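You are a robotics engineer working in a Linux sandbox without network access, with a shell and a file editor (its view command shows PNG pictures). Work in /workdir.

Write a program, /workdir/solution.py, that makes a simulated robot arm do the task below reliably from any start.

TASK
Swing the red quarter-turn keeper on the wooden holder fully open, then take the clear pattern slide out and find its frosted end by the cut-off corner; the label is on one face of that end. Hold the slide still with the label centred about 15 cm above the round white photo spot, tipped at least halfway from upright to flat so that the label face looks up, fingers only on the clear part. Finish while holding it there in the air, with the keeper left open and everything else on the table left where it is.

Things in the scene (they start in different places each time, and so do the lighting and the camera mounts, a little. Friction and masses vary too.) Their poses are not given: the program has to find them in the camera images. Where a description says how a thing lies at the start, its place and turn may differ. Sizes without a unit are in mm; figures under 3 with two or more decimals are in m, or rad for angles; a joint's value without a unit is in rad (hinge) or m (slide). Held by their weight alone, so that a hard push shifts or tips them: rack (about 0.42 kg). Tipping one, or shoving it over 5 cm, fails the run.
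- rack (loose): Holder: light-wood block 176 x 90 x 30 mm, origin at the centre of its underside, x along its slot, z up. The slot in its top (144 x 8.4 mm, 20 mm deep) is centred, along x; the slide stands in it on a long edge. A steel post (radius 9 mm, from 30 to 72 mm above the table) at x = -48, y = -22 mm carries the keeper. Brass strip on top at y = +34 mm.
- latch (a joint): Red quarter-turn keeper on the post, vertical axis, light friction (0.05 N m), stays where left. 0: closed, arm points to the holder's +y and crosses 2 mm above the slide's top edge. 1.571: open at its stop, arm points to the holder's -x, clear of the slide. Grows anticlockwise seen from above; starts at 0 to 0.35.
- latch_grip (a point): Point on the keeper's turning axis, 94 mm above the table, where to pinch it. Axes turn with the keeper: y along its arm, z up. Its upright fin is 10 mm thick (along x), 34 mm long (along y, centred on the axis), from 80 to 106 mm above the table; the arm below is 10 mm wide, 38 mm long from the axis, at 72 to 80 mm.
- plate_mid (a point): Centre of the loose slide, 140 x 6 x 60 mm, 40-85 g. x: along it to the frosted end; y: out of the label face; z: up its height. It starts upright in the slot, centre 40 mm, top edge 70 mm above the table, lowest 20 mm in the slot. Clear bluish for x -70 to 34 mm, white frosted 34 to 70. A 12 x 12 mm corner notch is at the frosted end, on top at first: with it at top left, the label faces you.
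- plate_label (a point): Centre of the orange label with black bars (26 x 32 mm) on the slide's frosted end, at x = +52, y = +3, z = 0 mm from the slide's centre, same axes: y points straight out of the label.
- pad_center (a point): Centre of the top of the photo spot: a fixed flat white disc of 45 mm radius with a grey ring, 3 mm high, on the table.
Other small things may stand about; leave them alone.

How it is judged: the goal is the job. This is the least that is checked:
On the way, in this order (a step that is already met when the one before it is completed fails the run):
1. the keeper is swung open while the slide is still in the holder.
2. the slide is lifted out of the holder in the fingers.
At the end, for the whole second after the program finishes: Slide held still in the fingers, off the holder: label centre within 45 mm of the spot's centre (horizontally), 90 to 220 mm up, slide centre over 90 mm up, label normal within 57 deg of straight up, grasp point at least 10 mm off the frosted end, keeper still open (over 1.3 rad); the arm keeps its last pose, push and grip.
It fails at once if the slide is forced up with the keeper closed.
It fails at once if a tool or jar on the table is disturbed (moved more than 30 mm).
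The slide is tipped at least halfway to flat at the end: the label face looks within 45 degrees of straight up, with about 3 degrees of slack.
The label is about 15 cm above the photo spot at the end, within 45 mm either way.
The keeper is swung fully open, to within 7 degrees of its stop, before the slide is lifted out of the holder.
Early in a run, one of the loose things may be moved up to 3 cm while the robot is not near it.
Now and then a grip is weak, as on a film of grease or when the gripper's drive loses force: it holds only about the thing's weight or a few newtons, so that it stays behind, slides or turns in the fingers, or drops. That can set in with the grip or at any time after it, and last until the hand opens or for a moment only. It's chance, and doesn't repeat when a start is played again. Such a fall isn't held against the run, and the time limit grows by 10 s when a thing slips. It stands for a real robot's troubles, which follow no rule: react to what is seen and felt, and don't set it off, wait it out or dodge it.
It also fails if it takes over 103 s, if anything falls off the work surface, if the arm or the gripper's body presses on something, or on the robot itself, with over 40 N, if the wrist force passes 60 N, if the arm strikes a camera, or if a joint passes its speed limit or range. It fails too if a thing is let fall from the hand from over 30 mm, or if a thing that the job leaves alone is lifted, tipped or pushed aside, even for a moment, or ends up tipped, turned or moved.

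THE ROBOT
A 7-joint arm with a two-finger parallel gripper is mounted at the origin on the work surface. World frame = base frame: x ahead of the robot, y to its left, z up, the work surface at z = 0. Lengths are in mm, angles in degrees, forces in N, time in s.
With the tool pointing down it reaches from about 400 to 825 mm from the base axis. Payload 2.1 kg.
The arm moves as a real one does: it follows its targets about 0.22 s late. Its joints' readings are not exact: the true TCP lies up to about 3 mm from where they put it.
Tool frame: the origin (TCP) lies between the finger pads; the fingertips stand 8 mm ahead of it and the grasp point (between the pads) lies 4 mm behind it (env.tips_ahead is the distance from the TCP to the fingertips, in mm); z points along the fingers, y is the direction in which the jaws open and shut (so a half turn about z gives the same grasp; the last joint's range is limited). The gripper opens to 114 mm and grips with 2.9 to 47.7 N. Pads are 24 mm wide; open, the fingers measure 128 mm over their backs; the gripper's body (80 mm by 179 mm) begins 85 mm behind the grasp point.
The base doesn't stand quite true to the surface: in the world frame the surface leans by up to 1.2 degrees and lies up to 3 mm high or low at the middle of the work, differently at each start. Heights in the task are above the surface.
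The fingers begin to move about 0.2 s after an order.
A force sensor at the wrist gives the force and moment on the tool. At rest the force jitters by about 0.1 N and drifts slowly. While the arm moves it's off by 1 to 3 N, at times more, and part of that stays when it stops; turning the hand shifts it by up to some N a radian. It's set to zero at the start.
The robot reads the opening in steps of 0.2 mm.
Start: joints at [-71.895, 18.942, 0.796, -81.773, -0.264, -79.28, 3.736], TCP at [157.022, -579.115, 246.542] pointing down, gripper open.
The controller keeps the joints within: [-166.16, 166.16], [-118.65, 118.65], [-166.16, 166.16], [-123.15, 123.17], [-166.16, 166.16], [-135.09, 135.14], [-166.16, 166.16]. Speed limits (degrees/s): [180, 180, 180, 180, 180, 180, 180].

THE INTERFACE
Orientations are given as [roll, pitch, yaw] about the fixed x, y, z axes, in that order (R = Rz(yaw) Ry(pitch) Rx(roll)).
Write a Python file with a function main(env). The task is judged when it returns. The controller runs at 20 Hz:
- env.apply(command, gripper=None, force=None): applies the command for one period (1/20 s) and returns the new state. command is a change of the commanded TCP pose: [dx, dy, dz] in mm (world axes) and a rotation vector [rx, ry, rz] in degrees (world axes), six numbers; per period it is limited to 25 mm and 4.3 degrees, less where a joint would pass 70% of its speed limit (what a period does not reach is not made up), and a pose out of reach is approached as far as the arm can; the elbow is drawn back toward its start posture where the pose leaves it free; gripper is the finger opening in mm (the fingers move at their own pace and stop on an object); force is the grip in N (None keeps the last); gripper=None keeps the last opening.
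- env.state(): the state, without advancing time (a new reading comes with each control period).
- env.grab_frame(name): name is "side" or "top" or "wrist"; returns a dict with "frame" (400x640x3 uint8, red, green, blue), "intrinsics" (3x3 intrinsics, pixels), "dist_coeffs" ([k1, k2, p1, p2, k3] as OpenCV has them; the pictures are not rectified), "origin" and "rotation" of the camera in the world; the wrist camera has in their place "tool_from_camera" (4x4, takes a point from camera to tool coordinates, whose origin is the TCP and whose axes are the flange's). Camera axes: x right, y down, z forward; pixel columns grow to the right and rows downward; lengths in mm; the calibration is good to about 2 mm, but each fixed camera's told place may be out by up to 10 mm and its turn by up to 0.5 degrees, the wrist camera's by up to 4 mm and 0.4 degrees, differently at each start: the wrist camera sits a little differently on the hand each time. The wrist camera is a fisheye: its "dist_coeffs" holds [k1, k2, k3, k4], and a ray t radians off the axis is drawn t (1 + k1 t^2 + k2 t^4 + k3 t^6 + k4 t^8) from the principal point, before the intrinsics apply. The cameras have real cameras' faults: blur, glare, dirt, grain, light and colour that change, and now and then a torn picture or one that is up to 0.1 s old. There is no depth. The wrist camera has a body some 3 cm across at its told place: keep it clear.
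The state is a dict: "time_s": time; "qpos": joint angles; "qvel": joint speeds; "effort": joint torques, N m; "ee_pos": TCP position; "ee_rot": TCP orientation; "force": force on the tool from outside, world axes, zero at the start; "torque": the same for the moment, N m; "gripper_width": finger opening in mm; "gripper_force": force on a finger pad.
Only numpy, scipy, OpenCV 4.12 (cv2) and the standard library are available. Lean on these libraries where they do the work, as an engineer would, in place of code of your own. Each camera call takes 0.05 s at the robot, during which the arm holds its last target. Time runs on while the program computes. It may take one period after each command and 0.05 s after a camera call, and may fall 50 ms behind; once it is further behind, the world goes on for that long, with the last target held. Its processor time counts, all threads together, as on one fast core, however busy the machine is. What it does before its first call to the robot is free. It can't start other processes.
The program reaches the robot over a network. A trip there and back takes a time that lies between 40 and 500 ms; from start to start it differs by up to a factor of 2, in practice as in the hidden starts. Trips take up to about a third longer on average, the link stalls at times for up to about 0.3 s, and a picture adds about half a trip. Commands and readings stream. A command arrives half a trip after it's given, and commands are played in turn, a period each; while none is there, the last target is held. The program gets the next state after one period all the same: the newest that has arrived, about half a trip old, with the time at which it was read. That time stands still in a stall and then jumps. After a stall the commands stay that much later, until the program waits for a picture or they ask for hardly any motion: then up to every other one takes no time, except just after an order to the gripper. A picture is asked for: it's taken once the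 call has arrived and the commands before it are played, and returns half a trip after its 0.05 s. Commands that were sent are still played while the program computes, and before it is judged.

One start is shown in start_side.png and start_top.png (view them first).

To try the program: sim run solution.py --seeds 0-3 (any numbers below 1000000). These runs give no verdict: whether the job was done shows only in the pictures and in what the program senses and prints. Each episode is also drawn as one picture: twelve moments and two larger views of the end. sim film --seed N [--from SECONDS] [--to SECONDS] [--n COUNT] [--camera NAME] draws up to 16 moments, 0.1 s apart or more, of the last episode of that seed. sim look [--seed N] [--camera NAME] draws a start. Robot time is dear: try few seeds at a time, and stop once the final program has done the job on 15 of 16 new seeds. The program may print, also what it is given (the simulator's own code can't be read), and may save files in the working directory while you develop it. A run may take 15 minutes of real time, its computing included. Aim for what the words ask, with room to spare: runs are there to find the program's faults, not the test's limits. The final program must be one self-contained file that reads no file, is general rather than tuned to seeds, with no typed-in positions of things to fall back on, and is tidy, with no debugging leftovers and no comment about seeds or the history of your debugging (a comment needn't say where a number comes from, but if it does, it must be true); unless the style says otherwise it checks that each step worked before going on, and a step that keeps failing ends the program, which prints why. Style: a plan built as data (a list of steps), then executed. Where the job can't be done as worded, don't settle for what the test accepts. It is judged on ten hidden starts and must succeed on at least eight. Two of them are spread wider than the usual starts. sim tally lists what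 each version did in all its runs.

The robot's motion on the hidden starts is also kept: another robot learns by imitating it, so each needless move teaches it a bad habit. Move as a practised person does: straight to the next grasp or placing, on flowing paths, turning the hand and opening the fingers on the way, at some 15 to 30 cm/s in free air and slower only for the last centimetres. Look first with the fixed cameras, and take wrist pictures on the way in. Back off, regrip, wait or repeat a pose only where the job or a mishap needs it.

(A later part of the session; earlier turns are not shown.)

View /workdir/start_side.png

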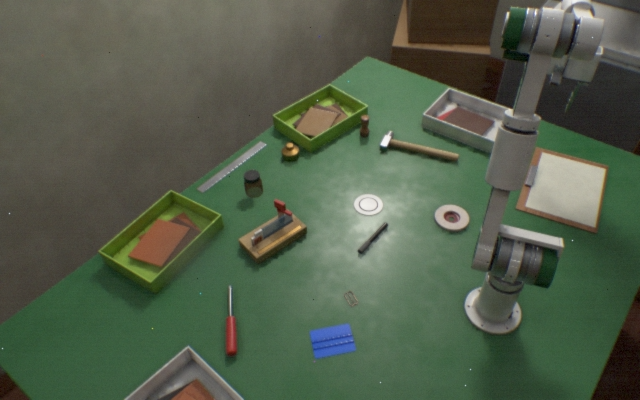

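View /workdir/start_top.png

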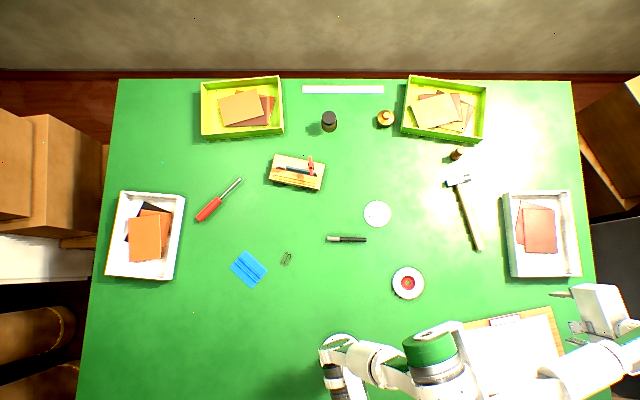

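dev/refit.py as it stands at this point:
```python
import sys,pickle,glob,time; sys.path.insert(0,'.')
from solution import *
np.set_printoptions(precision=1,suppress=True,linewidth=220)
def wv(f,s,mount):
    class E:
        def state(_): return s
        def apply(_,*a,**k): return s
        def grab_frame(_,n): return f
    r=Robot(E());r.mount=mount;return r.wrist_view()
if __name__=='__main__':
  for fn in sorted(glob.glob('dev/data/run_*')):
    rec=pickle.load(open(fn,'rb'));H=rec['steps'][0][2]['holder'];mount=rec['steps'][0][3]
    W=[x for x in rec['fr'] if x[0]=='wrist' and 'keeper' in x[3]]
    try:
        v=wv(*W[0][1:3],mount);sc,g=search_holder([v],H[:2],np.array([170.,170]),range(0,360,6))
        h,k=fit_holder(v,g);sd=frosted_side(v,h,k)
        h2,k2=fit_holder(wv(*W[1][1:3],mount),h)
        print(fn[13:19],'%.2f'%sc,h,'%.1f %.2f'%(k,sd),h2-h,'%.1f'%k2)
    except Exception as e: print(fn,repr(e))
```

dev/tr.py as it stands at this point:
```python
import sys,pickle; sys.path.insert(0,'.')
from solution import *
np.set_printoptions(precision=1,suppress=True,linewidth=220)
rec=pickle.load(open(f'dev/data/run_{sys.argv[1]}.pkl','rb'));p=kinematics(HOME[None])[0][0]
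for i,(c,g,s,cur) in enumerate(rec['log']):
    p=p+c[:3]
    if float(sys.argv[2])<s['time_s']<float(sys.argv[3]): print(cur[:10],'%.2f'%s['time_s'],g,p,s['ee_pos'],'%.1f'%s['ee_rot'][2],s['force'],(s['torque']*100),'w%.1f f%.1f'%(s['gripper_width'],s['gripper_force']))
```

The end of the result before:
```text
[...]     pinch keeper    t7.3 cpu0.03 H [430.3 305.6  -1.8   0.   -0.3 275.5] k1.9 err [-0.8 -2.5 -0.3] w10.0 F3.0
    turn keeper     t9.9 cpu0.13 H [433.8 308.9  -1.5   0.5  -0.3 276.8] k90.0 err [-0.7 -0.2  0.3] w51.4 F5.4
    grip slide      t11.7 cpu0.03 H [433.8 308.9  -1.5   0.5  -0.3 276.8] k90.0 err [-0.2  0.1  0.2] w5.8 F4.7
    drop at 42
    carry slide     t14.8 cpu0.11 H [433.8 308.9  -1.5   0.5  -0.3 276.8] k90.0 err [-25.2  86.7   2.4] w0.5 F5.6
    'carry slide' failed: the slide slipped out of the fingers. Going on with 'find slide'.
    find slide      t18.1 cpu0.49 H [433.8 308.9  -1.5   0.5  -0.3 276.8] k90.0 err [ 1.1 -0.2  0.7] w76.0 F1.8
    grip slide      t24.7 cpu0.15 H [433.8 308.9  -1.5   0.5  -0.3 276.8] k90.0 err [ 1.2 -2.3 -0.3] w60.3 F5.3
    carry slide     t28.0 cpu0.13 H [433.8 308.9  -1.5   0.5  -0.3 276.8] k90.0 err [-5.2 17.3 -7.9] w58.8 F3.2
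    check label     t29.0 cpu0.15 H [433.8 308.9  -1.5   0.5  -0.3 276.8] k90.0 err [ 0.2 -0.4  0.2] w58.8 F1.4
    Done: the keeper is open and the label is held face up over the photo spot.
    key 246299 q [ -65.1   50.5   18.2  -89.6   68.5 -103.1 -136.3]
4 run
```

```bash
cd /workdir; ls -t pics | head -5; cat > dev/rs.py <<'E'
from refit import *
ims=[]
for key in sys.argv[1:]:
    rec=pickle.load(open(f'dev/data/run_{key}.pkl','rb'));k=0
    for i,(n,f,s,cur) in enumerate(rec['fr']):
        if cur!='find slide' or n!='wrist' or k>=4: continue
        st=[x for x in rec['steps'] if x[1]>i][0];J=st[2];v=wv(f,s,st[3]);im=f['frame'][...,::-1].copy();k+=1
        if J['lying']:
            print(key,euler(J['lying'][0]),J['lying'][1])
            for b in(CLEAR_PART,FROSTED_PART):
                for p in silhouette(v,J['lying'][0],b,3)[1]: cv2.circle(im,tuple(np.rint(p).astype(int)),0,(0,0,255))
        ims.append(im)
while len(ims)%2: ims.append(ims[0]*0)
cv2.imwrite('pics/a.png',np.vstack([np.hstack(ims[i:i+2]) for i in range(0,len(ims),2)]))
E
python3 dev/rs.py 258847 246299; cp $(ls -t pics/film_*_10.png | head -1) pics/b.png;  cp $(ls -t pics/film_*_12.png | head -1) pics/c.png
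```

View /workdir/pics/a.png

View /workdir/pics/b.png

View /workdir/pics/c.png

```text
film_31_12.png
film_31_10.png
film_31_7.png
film_31_4.png
a.png
258847 [ 554.7   -7.9    5.3    0.5   -1.4 -163.8] True
258847 [ 554.7   -7.9    5.3    0.5   -1.4 -163.8] True
258847 [ 553.1   -3.9    5.     0.1   -1.4 -162.9] True
258847 [ 553.1   -3.9    5.     0.1   -1.4 -162.9] True
246299 [ 526.4  -62.4    5.9  359.7    0.1 -128.6] False
246299 [ 526.4  -62.4    5.9  359.7    0.1 -128.6] False
```

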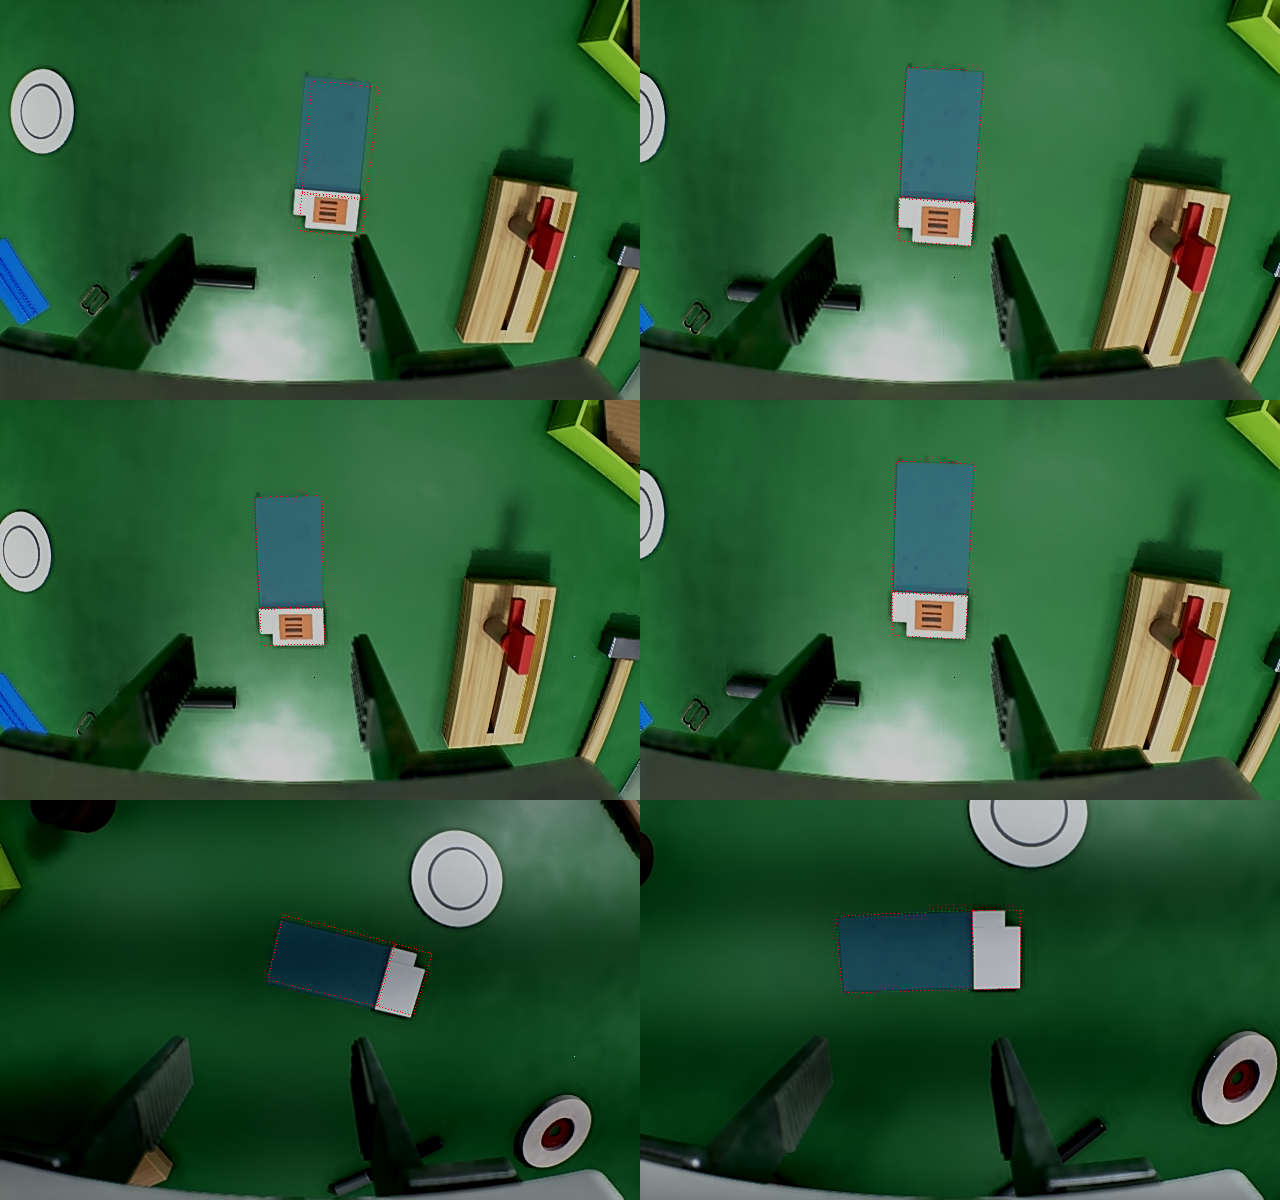

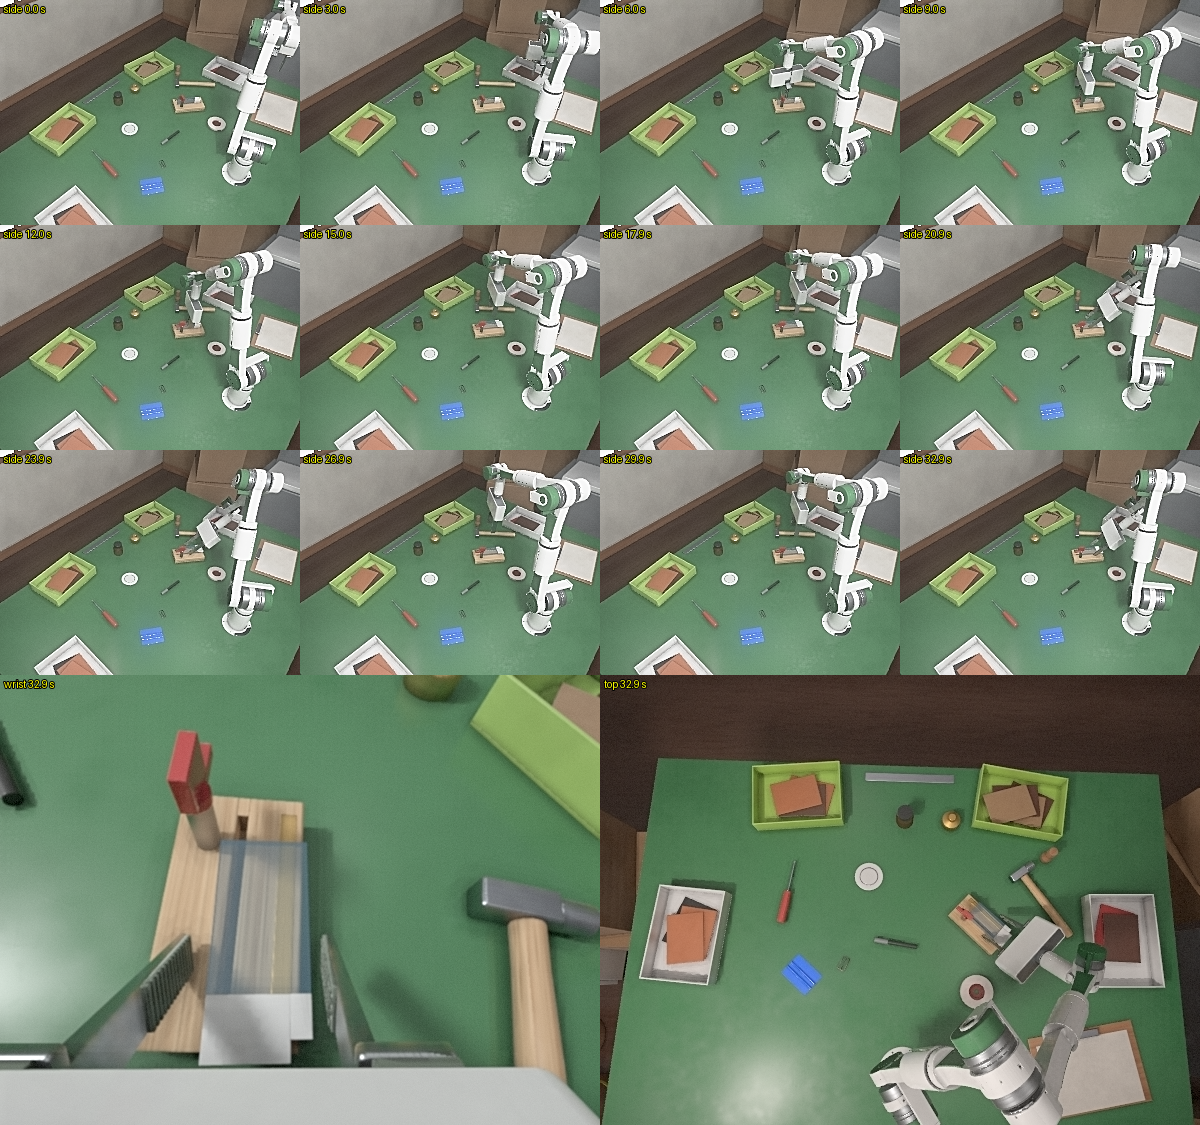

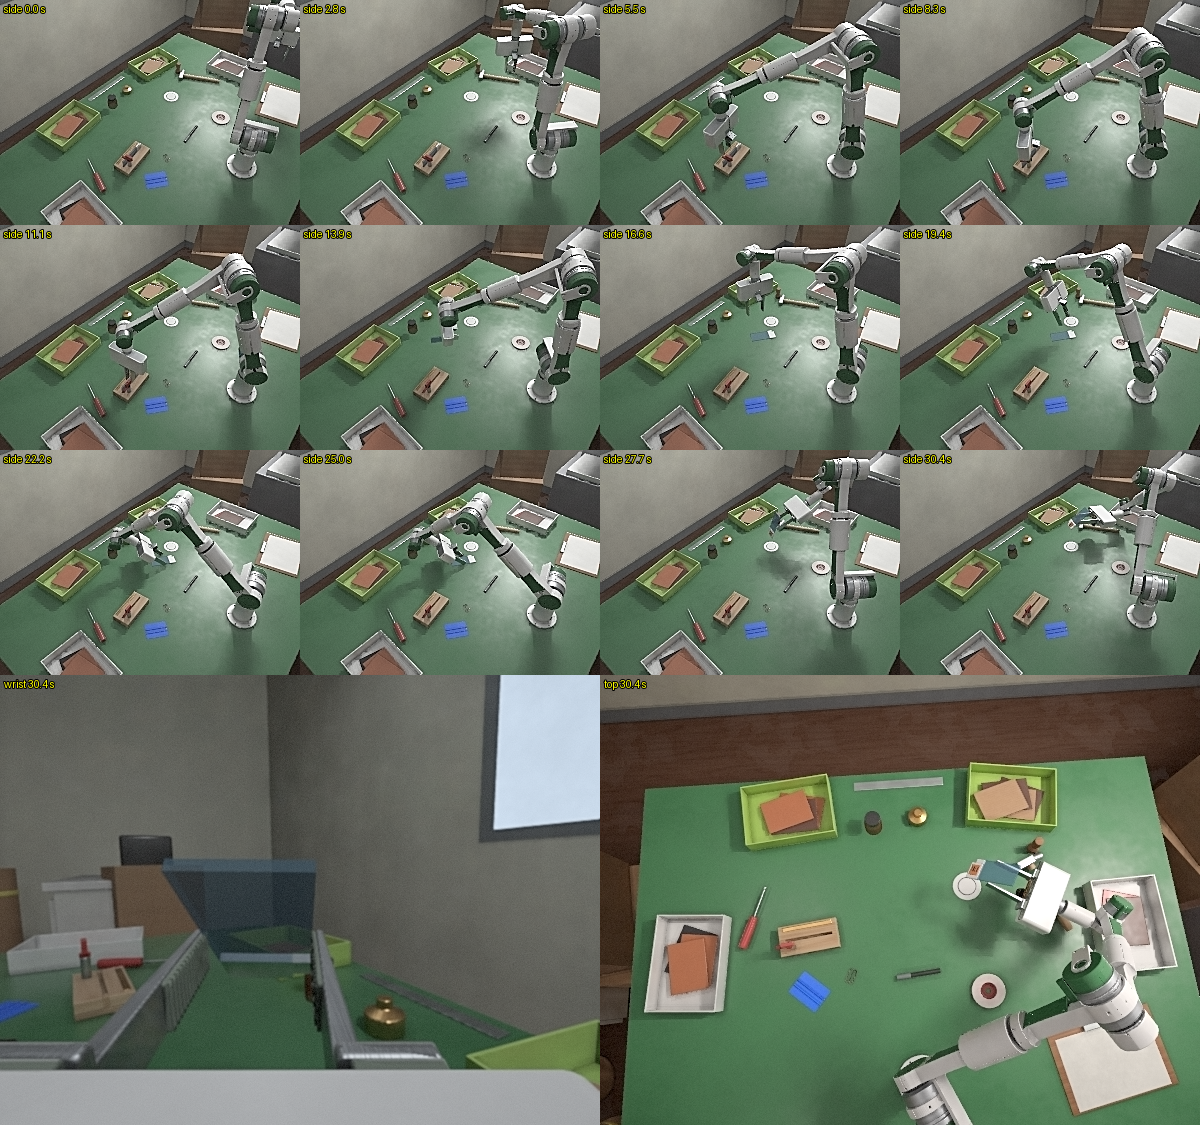

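```bash
cd /workdir; python3 dev/tr.py 258847 19.6 22.2 | cut -c1-150;  python3 dev/tr.py 246299 22.6 25.6 | cut -c1-150
```

```text
grip slide 19.64 None [554.8  -7.8  11.2] [554.8  -7.7  12.6] 16.2 [ 1.3 -0.1 -0. ] [ 1.1 -4.8  0.9] w76.0 f0.0
grip slide 19.69 None [554.8  -7.8  11.1] [554.9  -7.7  12.4] 16.2 [ 1.2 -0.4  0.2] [ 1.7 -4.9  0.8] w76.0 f0.0
grip slide 19.75 None [554.8  -7.8  10.9] [554.8  -7.7  12.3] 16.2 [1.2 0.  0.2] [ 1.1 -4.4  1.4] w76.0 f0.0
grip slide 19.79 None [554.8  -7.8  10.8] [554.8  -7.7  12.1] 16.2 [ 1.1 -0.1  0.3] [ 1.3 -4.   1.1] w76.0 f0.0
grip slide 19.85 None [554.8  -7.8  10.6] [554.8  -7.7  12. ] 16.2 [ 1.2 -0.3  0.1] [ 0.9 -5.2  1.2] w76.0 f0.0
grip slide 19.89 None [554.8  -7.8  10.5] [554.9  -7.7  11.8] 16.2 [ 1.1 -0.   0.4] [ 1.6 -4.8  1.2] w76.0 f0.0
grip slide 19.95 None [554.8  -7.8  10.3] [554.8  -7.7  11.7] 16.2 [1.1 0.1 0.1] [ 2.1 -5.   0.6] w76.0 f0.0
grip slide 19.99 None [554.8  -7.8  10.2] [554.8  -7.7  11.5] 16.2 [ 1.3 -0.1  0.3] [ 2.3 -5.1  1.4] w76.0 f0.0
grip slide 20.04 None [554.8  -7.8  10. ] [554.9  -7.7  11.4] 16.2 [ 1.4 -0.1  0. ] [ 1.9 -5.6  0.7] w76.0 f0.0
grip slide 20.10 None [554.8  -7.8   9.9] [554.8  -7.7  11.2] 16.2 [ 1.2  0.1 -0.1] [ 1.8 -5.2  1.2] w76.0 f0.0
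grip slide 20.13 None [554.8  -7.8   9.7] [554.8  -7.7  11.1] 16.2 [1.2 0.  0.1] [ 2.1 -4.9  1. ] w76.0 f0.0
grip slide 20.20 None [554.8  -7.8   9.6] [554.9  -7.7  10.9] 16.2 [ 1.3 -0.1  0.3] [ 2.5 -4.7  1.6] w76.0 f0.0
grip slide 20.23 None [554.8  -7.8   9.4] [554.9  -7.7  10.8] 16.2 [ 1.3 -0.   0.3] [ 1.8 -5.7  1.5] w76.0 f0.0
grip slide 20.29 None [554.8  -7.8   9.3] [554.9  -7.7  10.6] 16.2 [ 1.2 -0.1  0.1] [ 1.9 -5.1  1.7] w76.0 f0.0
grip slide 20.35 None [554.8  -7.8   9.1] [554.8  -7.7  10.5] 16.2 [ 1.1 -0.1  0.2] [ 1.9 -5.9  1.6] w76.0 f0.0
grip slide 20.39 None [554.8  -7.8   9. ] [554.8  -7.7  10.3] 16.2 [ 1.3 -0.1  0.3] [ 2.3 -6.   1.6] w76.0 f0.0
grip slide 20.45 None [554.8  -7.8   8.8] [554.8  -7.7  10.2] 16.2 [1.4 0.  0.3] [ 2.4 -5.4  1. ] w76.0 f0.0
grip slide 20.50 None [554.8  -7.8   8.7] [554.9  -7.7  10. ] 16.2 [ 1.3 -0.2  0.4] [ 1.8 -5.5  1.2] w76.0 f0.0
grip slide 20.54 None [554.8  -7.8   8.5] [554.9  -7.7   9.9] 16.2 [ 1.1 -0.2  1. ] [ 5.3 -3.2  1.3] w76.0 f0.4
grip slide 20.59 None [554.8  -7.8   8.4] [554.9  -7.7   9.9] 16.3 [ 1.4 -0.1  1.4] [ 9.  -0.3  2.8] w76.0 f0.6
grip slide 20.65 None [554.8  -7.8   8.2] [554.9  -7.7   9.9] 16.3 [ 1.2 -0.   2.3] [11.8 -2.3  1.7] w76.0 f1.1
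grip slide 20.69 None [554.8  -7.8   8.1] [554.9  -7.7   9.9] 16.3 [ 1.4 -0.1  2.6] [13.6 -1.9  1.6] w76.0 f1.3
grip slide 20.73 None [554.8  -7.8   7.9] [554.9  -7.7   9.9] 16.2 [ 1.2 -0.1  3.1] [15.5 -2.   0.4] w76.0 f1.5
grip slide 20.79 None [554.8  -7.8   8. ] [554.9  -7.7   9.9] 16.2 [1.1 0.1 4. ] [19.4 -1.1  0.9] w76.0 f2.0
grip slide 20.83 None [554.8  -7.8   8.4] [554.9  -7.7   9.8] 16.2 [ 1.3 -0.1  4.8] [22.  -0.5  0.7] w76.0 f2.3
grip slide 20.90 None [554.8  -7.8   9. ] [554.8  -7.7   9.8] 16.2 [ 1.4 -0.1  6.2] [27.4 -0.3  0.2] w76.0 f3.0
grip slide 20.95 None [554.8  -7.8   9.7] [554.8  -7.7   9.8] 16.2 [1.2 0.3 6.7] [31.4  0.4  0.4] w76.0 f3.2
grip slide 20.98 None [554.8  -7.8  10. ] [554.8  -7.7   9.8] 16.2 [1.4 0.1 7.1] [32.9  0.2  0.6] w76.0 f3.4
grip slide 21.04 None [554.8  -7.8  10.2] [554.8  -7.7   9.8] 16.2 [1.2 0.1 7.7] [35.1  0.4 -0.1] w76.0 f3.7
grip slide 21.09 0.0 [554.8  -7.8  10.2] [554.8  -7.7   9.8] 16.2 [ 1.4 -0.   7.7] [36.   1.  -0.1] w76.0 f3.9
grip slide 21.15 None [554.8  -7.8  10.2] [554.8  -7.7   9.8] 16.2 [ 1.3 -0.   8.2] [36.6  0.3  0. ] w76.0 f3.9
grip slide 21.20 None [554.8  -7.8  10.2] [554.8  -7.7   9.8] 16.2 [1.3 0.  7.8] [35.6  0.7  0.2] w76.0 f3.9
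grip slide 21.25 None [554.8  -7.8  10.2] [554.8  -7.7   9.8] 16.2 [1.3 0.1 8. ] [37.2  1.2  0.5] w76.0 f3.9
grip slide 21.30 None [554.8  -7.8  10.2] [554.8  -7.7   9.8] 16.2 [1.3 0.  7.8] [36.1 -1.1  0.6] w76.0 f3.8
grip slide 21.34 None [554.8  -7.8  10.2] [554.8  -7.7   9.8] 16.2 [1.4 0.1 7.8] [35.6 -1.1  0.1] w76.0 f3.9
grip slide 21.40 None [554.8  -7.8  10.2] [554.8  -7.7   9.8] 16.2 [ 1.3 -0.   7.8] [36.1 -0.6  0.8] w76.0 f3.9
grip slide 21.45 None [554.8  -7.8  10.2] [554.8  -7.7   9.8] 16.2 [ 1.4 -0.1  7.9] [35.9 -1.1  0.8] w76.0 f3.9
grip slide 21.49 None [554.8  -7.8  10.2] [554.8  -7.7   9.8] 16.2 [1.2 0.1 7.9] [35.6 -0.7 -0.2] w76.0 f3.8
grip slide 21.53 None [554.8  -7.8  10.2] [554.4  -6.8   9.7] 16.1 [0.8 2.6 7.4] [94.5  4.3 -1.5] w73.8 f3.8
grip slide 21.60 None [554.8  -7.8  10.2] [553.7  -3.4   9.6] 16.3 [ 0.8  3.3 10. ] [122.7  13.   -1.5] w66.6 f5.0
find slide 21.64 82.633 [554.8  -7.8  10.2] [553.6  -3.3   9.6] 16.3 [0.2 4.  8.2] [92.4 10.3 -1.2] w61.5 f4.1
find slide 21.70 None [554.8  -7.8  10.2] [553.6  -3.4   9.6] 16.4 [0.6 3.2 9.3] [88.5 11.9 -1.5] w59.6 f26.3
find slide 21.73 None [554.8  -7.8  10.2] [553.6  -3.4   9.6] 16.4 [0.9 3.5 8.9] [94.9  8.5 -1.2] w59.6 f26.0
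find slide 21.77 None [554.8  -7.8  10.2] [553.6  -3.4   9.6] 16.4 [0.7 3.4 9.2] [90.  10.  -1.4] w59.6 f26.1
find slide 21.84 None [554.8  -7.8  10.2] [553.6  -3.4   9.6] 16.4 [0.7 3.4 9.3] [91.2  9.8 -1. ] w59.6 f26.1
find slide 21.90 None [554.8  -7.8  10.2] [553.6  -3.4   9.6] 16.4 [0.9 3.4 9.3] [91.1 10.7 -1.3] w59.6 f26.1
find slide 21.93 None [554.8  -7.8  10.2] [553.6  -3.4   9.6] 16.4 [0.7 3.5 9.2] [92.9  9.8 -1. ] w59.6 f26.1
find slide 22.00 None [554.8  -7.8  10.2] [553.6  -3.4   9.6] 16.4 [0.8 3.4 9.3] [93.1  9.7 -0.9] w59.6 f26.1
find slide 22.05 None [554.8  -7.8  11. ] [553.6  -3.4   9.6] 16.4 [0.8 3.5 9.2] [88.2  8.6 -0.6] w60.0 f12.6
find slide 22.09 None [554.8  -7.8  14. ] [554.   -4.6   9.7] 16.4 [ 1.7 -0.1  8.7] [34.8 -0.6 -0. ] w62.6 f4.3
find slide 22.15 None [554.8  -7.8  19.7] [554.9  -7.6   9.9] 16.5 [ 1.9 -1.2  8.5] [ 6.1 -2.6  1.2] w69.0 f4.2
find slide 22.18 None [554.8  -7.8  27.9] [555.4  -9.6  10. ] 16.4 [ 1.9 -0.9  8.7] [11.6 -1.5  0.9] w73.1 f4.5
grip slide 22.62 None [526.4 -62.5  16.8] [526.4 -62.5  17.9] 51.7 [ 0.3 -0.2  0.2] [ 33.1 -24.3  -0.8] w76.0 f0.0
grip slide 22.67 None [526.4 -62.5  16.6] [526.4 -62.5  17.8] 51.7 [ 0.2 -0.1  0. ] [ 33.4 -23.7  -0.8] w76.0 f0.0
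grip slide 22.72 None [526.4 -62.5  16.5] [526.4 -62.5  17.6] 51.7 [ 0.3 -0.4  0.1] [ 34.  -24.3  -0.8] w76.0 f0.0
grip slide 22.77 None [526.4 -62.5  16.3] [526.4 -62.5  17.5] 51.7 [ 0.1 -0.4  0.3] [ 33.8 -24.9  -0.9] w76.0 f0.0
grip slide 22.82 None [526.4 -62.5  16.2] [526.4 -62.5  17.3] 51.7 [ 0.3 -0.2  0.1] [ 33.9 -24.2  -0.5] w76.0 f0.0
grip slide 22.87 None [526.4 -62.5  16. ] [526.4 -62.5  17.2] 51.7 [ 0.5 -0.2  0.1] [ 34.2 -24.2  -1. ] w76.0 f0.0
grip slide 22.92 None [526.4 -62.5  15.9] [526.4 -62.5  17. ] 51.7 [ 0.2 -0.3  0.3] [ 33.5 -23.8  -0.5] w76.0 f0.0
grip slide 22.97 None [526.4 -62.5  15.7] [526.4 -62.5  16.9] 51.7 [ 0.2 -0.4  0.2] [ 34.7 -24.5  -0. ] w76.0 f0.0
grip slide 23.02 None [526.4 -62.5  15.6] [526.4 -62.5  16.7] 51.7 [ 0.1 -0.3  0.4] [ 33.9 -24.7   0.2] w76.0 f0.0
grip slide 23.07 None [526.4 -62.5  15.4] [526.4 -62.5  16.6] 51.7 [ 0.  -0.3  0.3] [ 34.1 -23.5   0.2] w76.0 f0.0
grip slide 23.11 None [526.4 -62.5  15.3] [526.4 -62.5  16.5] 51.7 [ 0.1 -0.1  0.1] [ 34.2 -24.5   0.1] w76.0 f0.0
grip slide 23.17 None [526.4 -62.5  15.1] [526.4 -62.5  16.3] 51.7 [-0.1 -0.4  0.2] [ 34.5 -24.1   0.2] w76.0 f0.0
grip slide 23.21 None [526.4 -62.5  15. ] [526.4 -62.5  16.1] 51.7 [-0.1 -0.3  0.3] [ 34.2 -24.1   0.6] w76.0 f0.0
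grip slide 23.27 None [526.4 -62.5  14.8] [526.4 -62.5  16. ] 51.7 [ 0.3 -0.2  0.4] [ 34.3 -24.6   0.7] w76.0 f0.0
grip slide 23.32 None [526.4 -62.5  14.7] [526.4 -62.5  15.8] 51.7 [ 0.2 -0.2  0.2] [ 34.7 -24.1  -0.2] w76.0 f0.0
grip slide 23.37 None [526.4 -62.5  14.5] [526.4 -62.5  15.7] 51.7 [ 0.3 -0.3  0.3] [ 34.7 -24.6   0.7] w76.0 f0.0
grip slide 23.43 None [526.4 -62.5  14.4] [526.4 -62.5  15.5] 51.7 [ 0.1 -0.2  0.5] [ 32.5 -23.4   0.1] w76.0 f0.1
grip slide 23.47 None [526.4 -62.5  14.2] [526.4 -62.5  15.5] 51.6 [ 0.2 -0.1  0.6] [ 32.8 -22.7  -0.1] w76.0 f0.2
grip slide 23.52 None [526.4 -62.5  14.1] [526.5 -62.4  15.3] 51.2 [ 0.2 -0.2  0.6] [ 34.8 -21.9  -2.1] w76.0 f0.2
grip slide 23.56 None [526.4 -62.5  13.9] [526.5 -62.4  15.3] 51.2 [ 0.5 -0.   1.1] [ 28.7 -19.1  -1.3] w76.0 f0.3
grip slide 23.62 None [526.4 -62.5  13.8] [526.5 -62.4  15.2] 51.3 [0.3 0.2 1.3] [ 25.2 -16.   -3.2] w76.0 f0.6
grip slide 23.67 None [526.4 -62.5  13.6] [526.5 -62.5  15.2] 51.4 [0.3 0.4 1.7] [ 21.3 -12.7  -5.7] w76.0 f0.8
grip slide 23.71 None [526.4 -62.5  13.5] [526.5 -62.5  15.2] 51.4 [0.3 0.4 2. ] [ 16.5 -10.2  -6.7] w76.0 f1.0
grip slide 23.77 None [526.4 -62.5  13.3] [526.5 -62.5  15.2] 51.4 [0.1 0.6 2.7] [11.6 -4.7 -9.6] w76.0 f1.3
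grip slide 23.82 None [526.4 -62.5  13.2] [526.4 -62.5  15.1] 51.5 [-0.1  0.6  3.1] [  5.5  -1.3 -10.8] w76.0 f1.5
grip slide 23.87 None [526.4 -62.5  13.3] [526.4 -62.5  15.1] 51.5 [0.1 0.7 3.5] [ -2.5   3.4 -11.4] w76.0 f1.7
grip slide 23.91 None [526.4 -62.5  13.7] [526.5 -62.5  15.1] 51.5 [0.  0.7 3.9] [ -8.    5.7 -12.4] w76.0 f1.9
grip slide 23.97 None [526.4 -62.5  14.3] [526.4 -62.5  15. ] 51.5 [-0.3  0.7  4.6] [-15.9  11.4 -13.9] w76.0 f2.2
grip slide 24.02 None [526.4 -62.5  14.9] [526.4 -62.5  15. ] 51.5 [-0.2  0.8  5. ] [-23.9  14.5 -14.8] w76.0 f2.5
grip slide 24.07 None [526.4 -62.5  15.3] [526.4 -62.5  15. ] 51.6 [-0.   0.7  5.3] [-28.8  13.4 -11. ] w76.0 f2.6
grip slide 24.12 None [526.4 -62.5  15.4] [526.4 -62.5  15. ] 51.6 [0.2 0.6 5.3] [-30.1  12.5 -10.3] w76.0 f2.7
grip slide 24.17 0.0 [526.4 -62.5  15.4] [526.4 -62.5  15. ] 51.6 [0.2 0.6 5.1] [-30.9  11.8  -9.7] w76.0 f2.6
grip slide 24.23 None [526.4 -62.5  15.4] [526.4 -62.5  15. ] 51.6 [-0.   0.4  4.9] [-27.5  12.4 -10.9] w76.0 f2.5
grip slide 24.27 None [526.4 -62.5  15.4] [526.4 -62.5  15. ] 51.6 [-0.1  0.3  5. ] [-26.7  12.7 -12.3] w76.0 f2.5
grip slide 24.32 None [526.4 -62.5  15.4] [526.4 -62.5  15. ] 51.6 [-0.2  0.4  4.9] [-25.8  13.2 -12.7] w76.0 f2.4
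grip slide 24.36 None [526.4 -62.5  15.4] [526.4 -62.6  15. ] 51.6 [0.1 0.3 4.9] [-26.3  13.7 -12.6] w76.0 f2.4
grip slide 24.42 None [526.4 -62.5  15.4] [526.4 -62.6  15. ] 51.7 [0.  0.4 5. ] [-24.6  13.7 -11.9] w76.0 f2.4
grip slide 24.48 None [526.4 -62.5  15.4] [526.4 -62.6  15.1] 51.7 [-0.1  0.5  5. ] [-24.6  12.8 -12.7] w76.0 f2.4
grip slide 24.52 None [526.4 -62.5  15.4] [526.7 -62.8  15.1] 51.7 [ 0.4 -0.5  4.2] [-31.   -1.7   2.9] w75.0 f2.0
grip slide 24.55 None [526.4 -62.5  15.4] [527.4 -63.4  15.1] 51.7 [ 0.9 -0.7  3.1] [-24.4 -18.7  14.6] w73.1 f1.4
grip slide 24.62 None [526.4 -62.5  15.4] [528.3 -64.9  15.1] 51.7 [ 2.  -0.6  2.7] [ -7.6 -40.5  29.3] w65.6 f1.3
grip slide 24.66 None [526.4 -62.5  15.4] [527.6 -64.8  15.1] 51.6 [ 1.5 -1.1  2.4] [-16.8 -32.4  24.4] w60.3 f1.2
carry slid 24.72 None [526.4 -62.5  16.2] [527.6 -64.6  15.1] 51.6 [ 1.5 -1.8  2.1] [-12.3 -34.8  24.8] w58.8 f25.1
carry slid 24.77 None [526.4 -62.5  18.5] [527.5 -64.5  15.1] 51.6 [ 1.7 -1.5  1.9] [ -8.3 -38.5  25.9] w58.8 f25.1
carry slid 24.82 None [526.4 -62.5  22. ] [527.1 -64.   15.1] 51.6 [ 1.4 -1.4  1.9] [-10.3 -36.5  25.6] w58.8 f25.1
carry slid 24.85 None [526.4 -62.5  25.6] [526.9 -63.8  15.1] 51.6 [ 1.2 -1.5  1.6] [-10.4 -35.   25. ] w58.8 f25.1
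carry slid 24.91 None [526.4 -62.5  29.2] [526.6 -63.3  15.1] 51.6 [ 1.6 -1.7  1.6] [-11.7 -35.1  23.5] w58.8 f25.1
carry slid 24.97 None [526.4 -62.5  32.8] [526.3 -62.9  15.2] 51.6 [ 1.6 -1.3  1.4] [-12.7 -35.9  24.3] w58.8 f25.1
carry slid 25.02 None [526.4 -62.5  37.5] [526.  -62.5  15.2] 51.7 [ 1.7 -1.5  1.2] [ -3.3 -36.9  22.1] w58.8 f25.1
carry slid 25.07 None [526.4 -62.5  44.1] [525.5 -62.   15.4] 51.8 [ 0.7 -1.3  0.2] [ 12.7 -36.4  13.9] w58.8 f25.1
carry slid 25.12 None [526.4 -62.5  52.4] [524.7 -61.1  15.6] 52.1 [ 0.3 -0.4 -0.9] [ 40.6 -34.6   3.4] w58.8 f25.0
carry slid 25.16 None [526.4 -62.5  61.6] [524.2 -60.4  16.8] 52.2 [ 0.1  0.5 -1.3] [ 46.  -33.4  -1.7] w58.8 f25.0
carry slid 25.22 None [526.4 -62.5  70.9] [524.3 -60.1  20.1] 52.2 [-0.1  0.1 -1.3] [ 45.6 -32.7  -0.9] w58.8 f25.0
carry slid 25.27 None [526.4 -62.5  80.3] [524.6 -60.4  23.9] 52.2 [ 0.1  0.2 -1.1] [ 44.5 -32.2  -0.4] w58.8 f25.0
carry slid 25.32 None [526.4 -62.5  89.6] [525.1 -60.8  29.3] 52.1 [ 0.8 -0.4 -0.8] [ 43.8 -34.2   2.3] w58.8 f25.0
carry slid 25.37 None [526.4 -62.5  99. ] [525.3 -61.1  33.9] 52.0 [ 1.  -0.6 -1.4] [ 43.4 -33.3   0. ] w58.8 f25.0
carry slid 25.42 None [526.4 -62.5 108.3] [525.5 -61.4  40.4] 52.0 [ 0.5 -0.5 -1.4] [ 43.4 -32.7  -0.7] w58.8 f25.0
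carry slid 25.47 None [526.4 -62.5 117.6] [525.8 -61.7  48. ] 51.9 [-0.2 -0.6 -0.4] [ 43.1 -32.9   0. ] w58.8 f25.0
carry slid 25.51 None [526.4 -62.5 127. ] [526.1 -61.9  54.8] 51.9 [-0.4 -0.5  0.3] [ 42.6 -32.7  -1.1] w58.8 f25.0
carry slid 25.57 None [526.4 -62.5 136.3] [526.4 -62.   64.9] 51.8 [ 1.  -0.5  0.1] [ 43.8 -32.   -0.4] w58.8 f25.0
```

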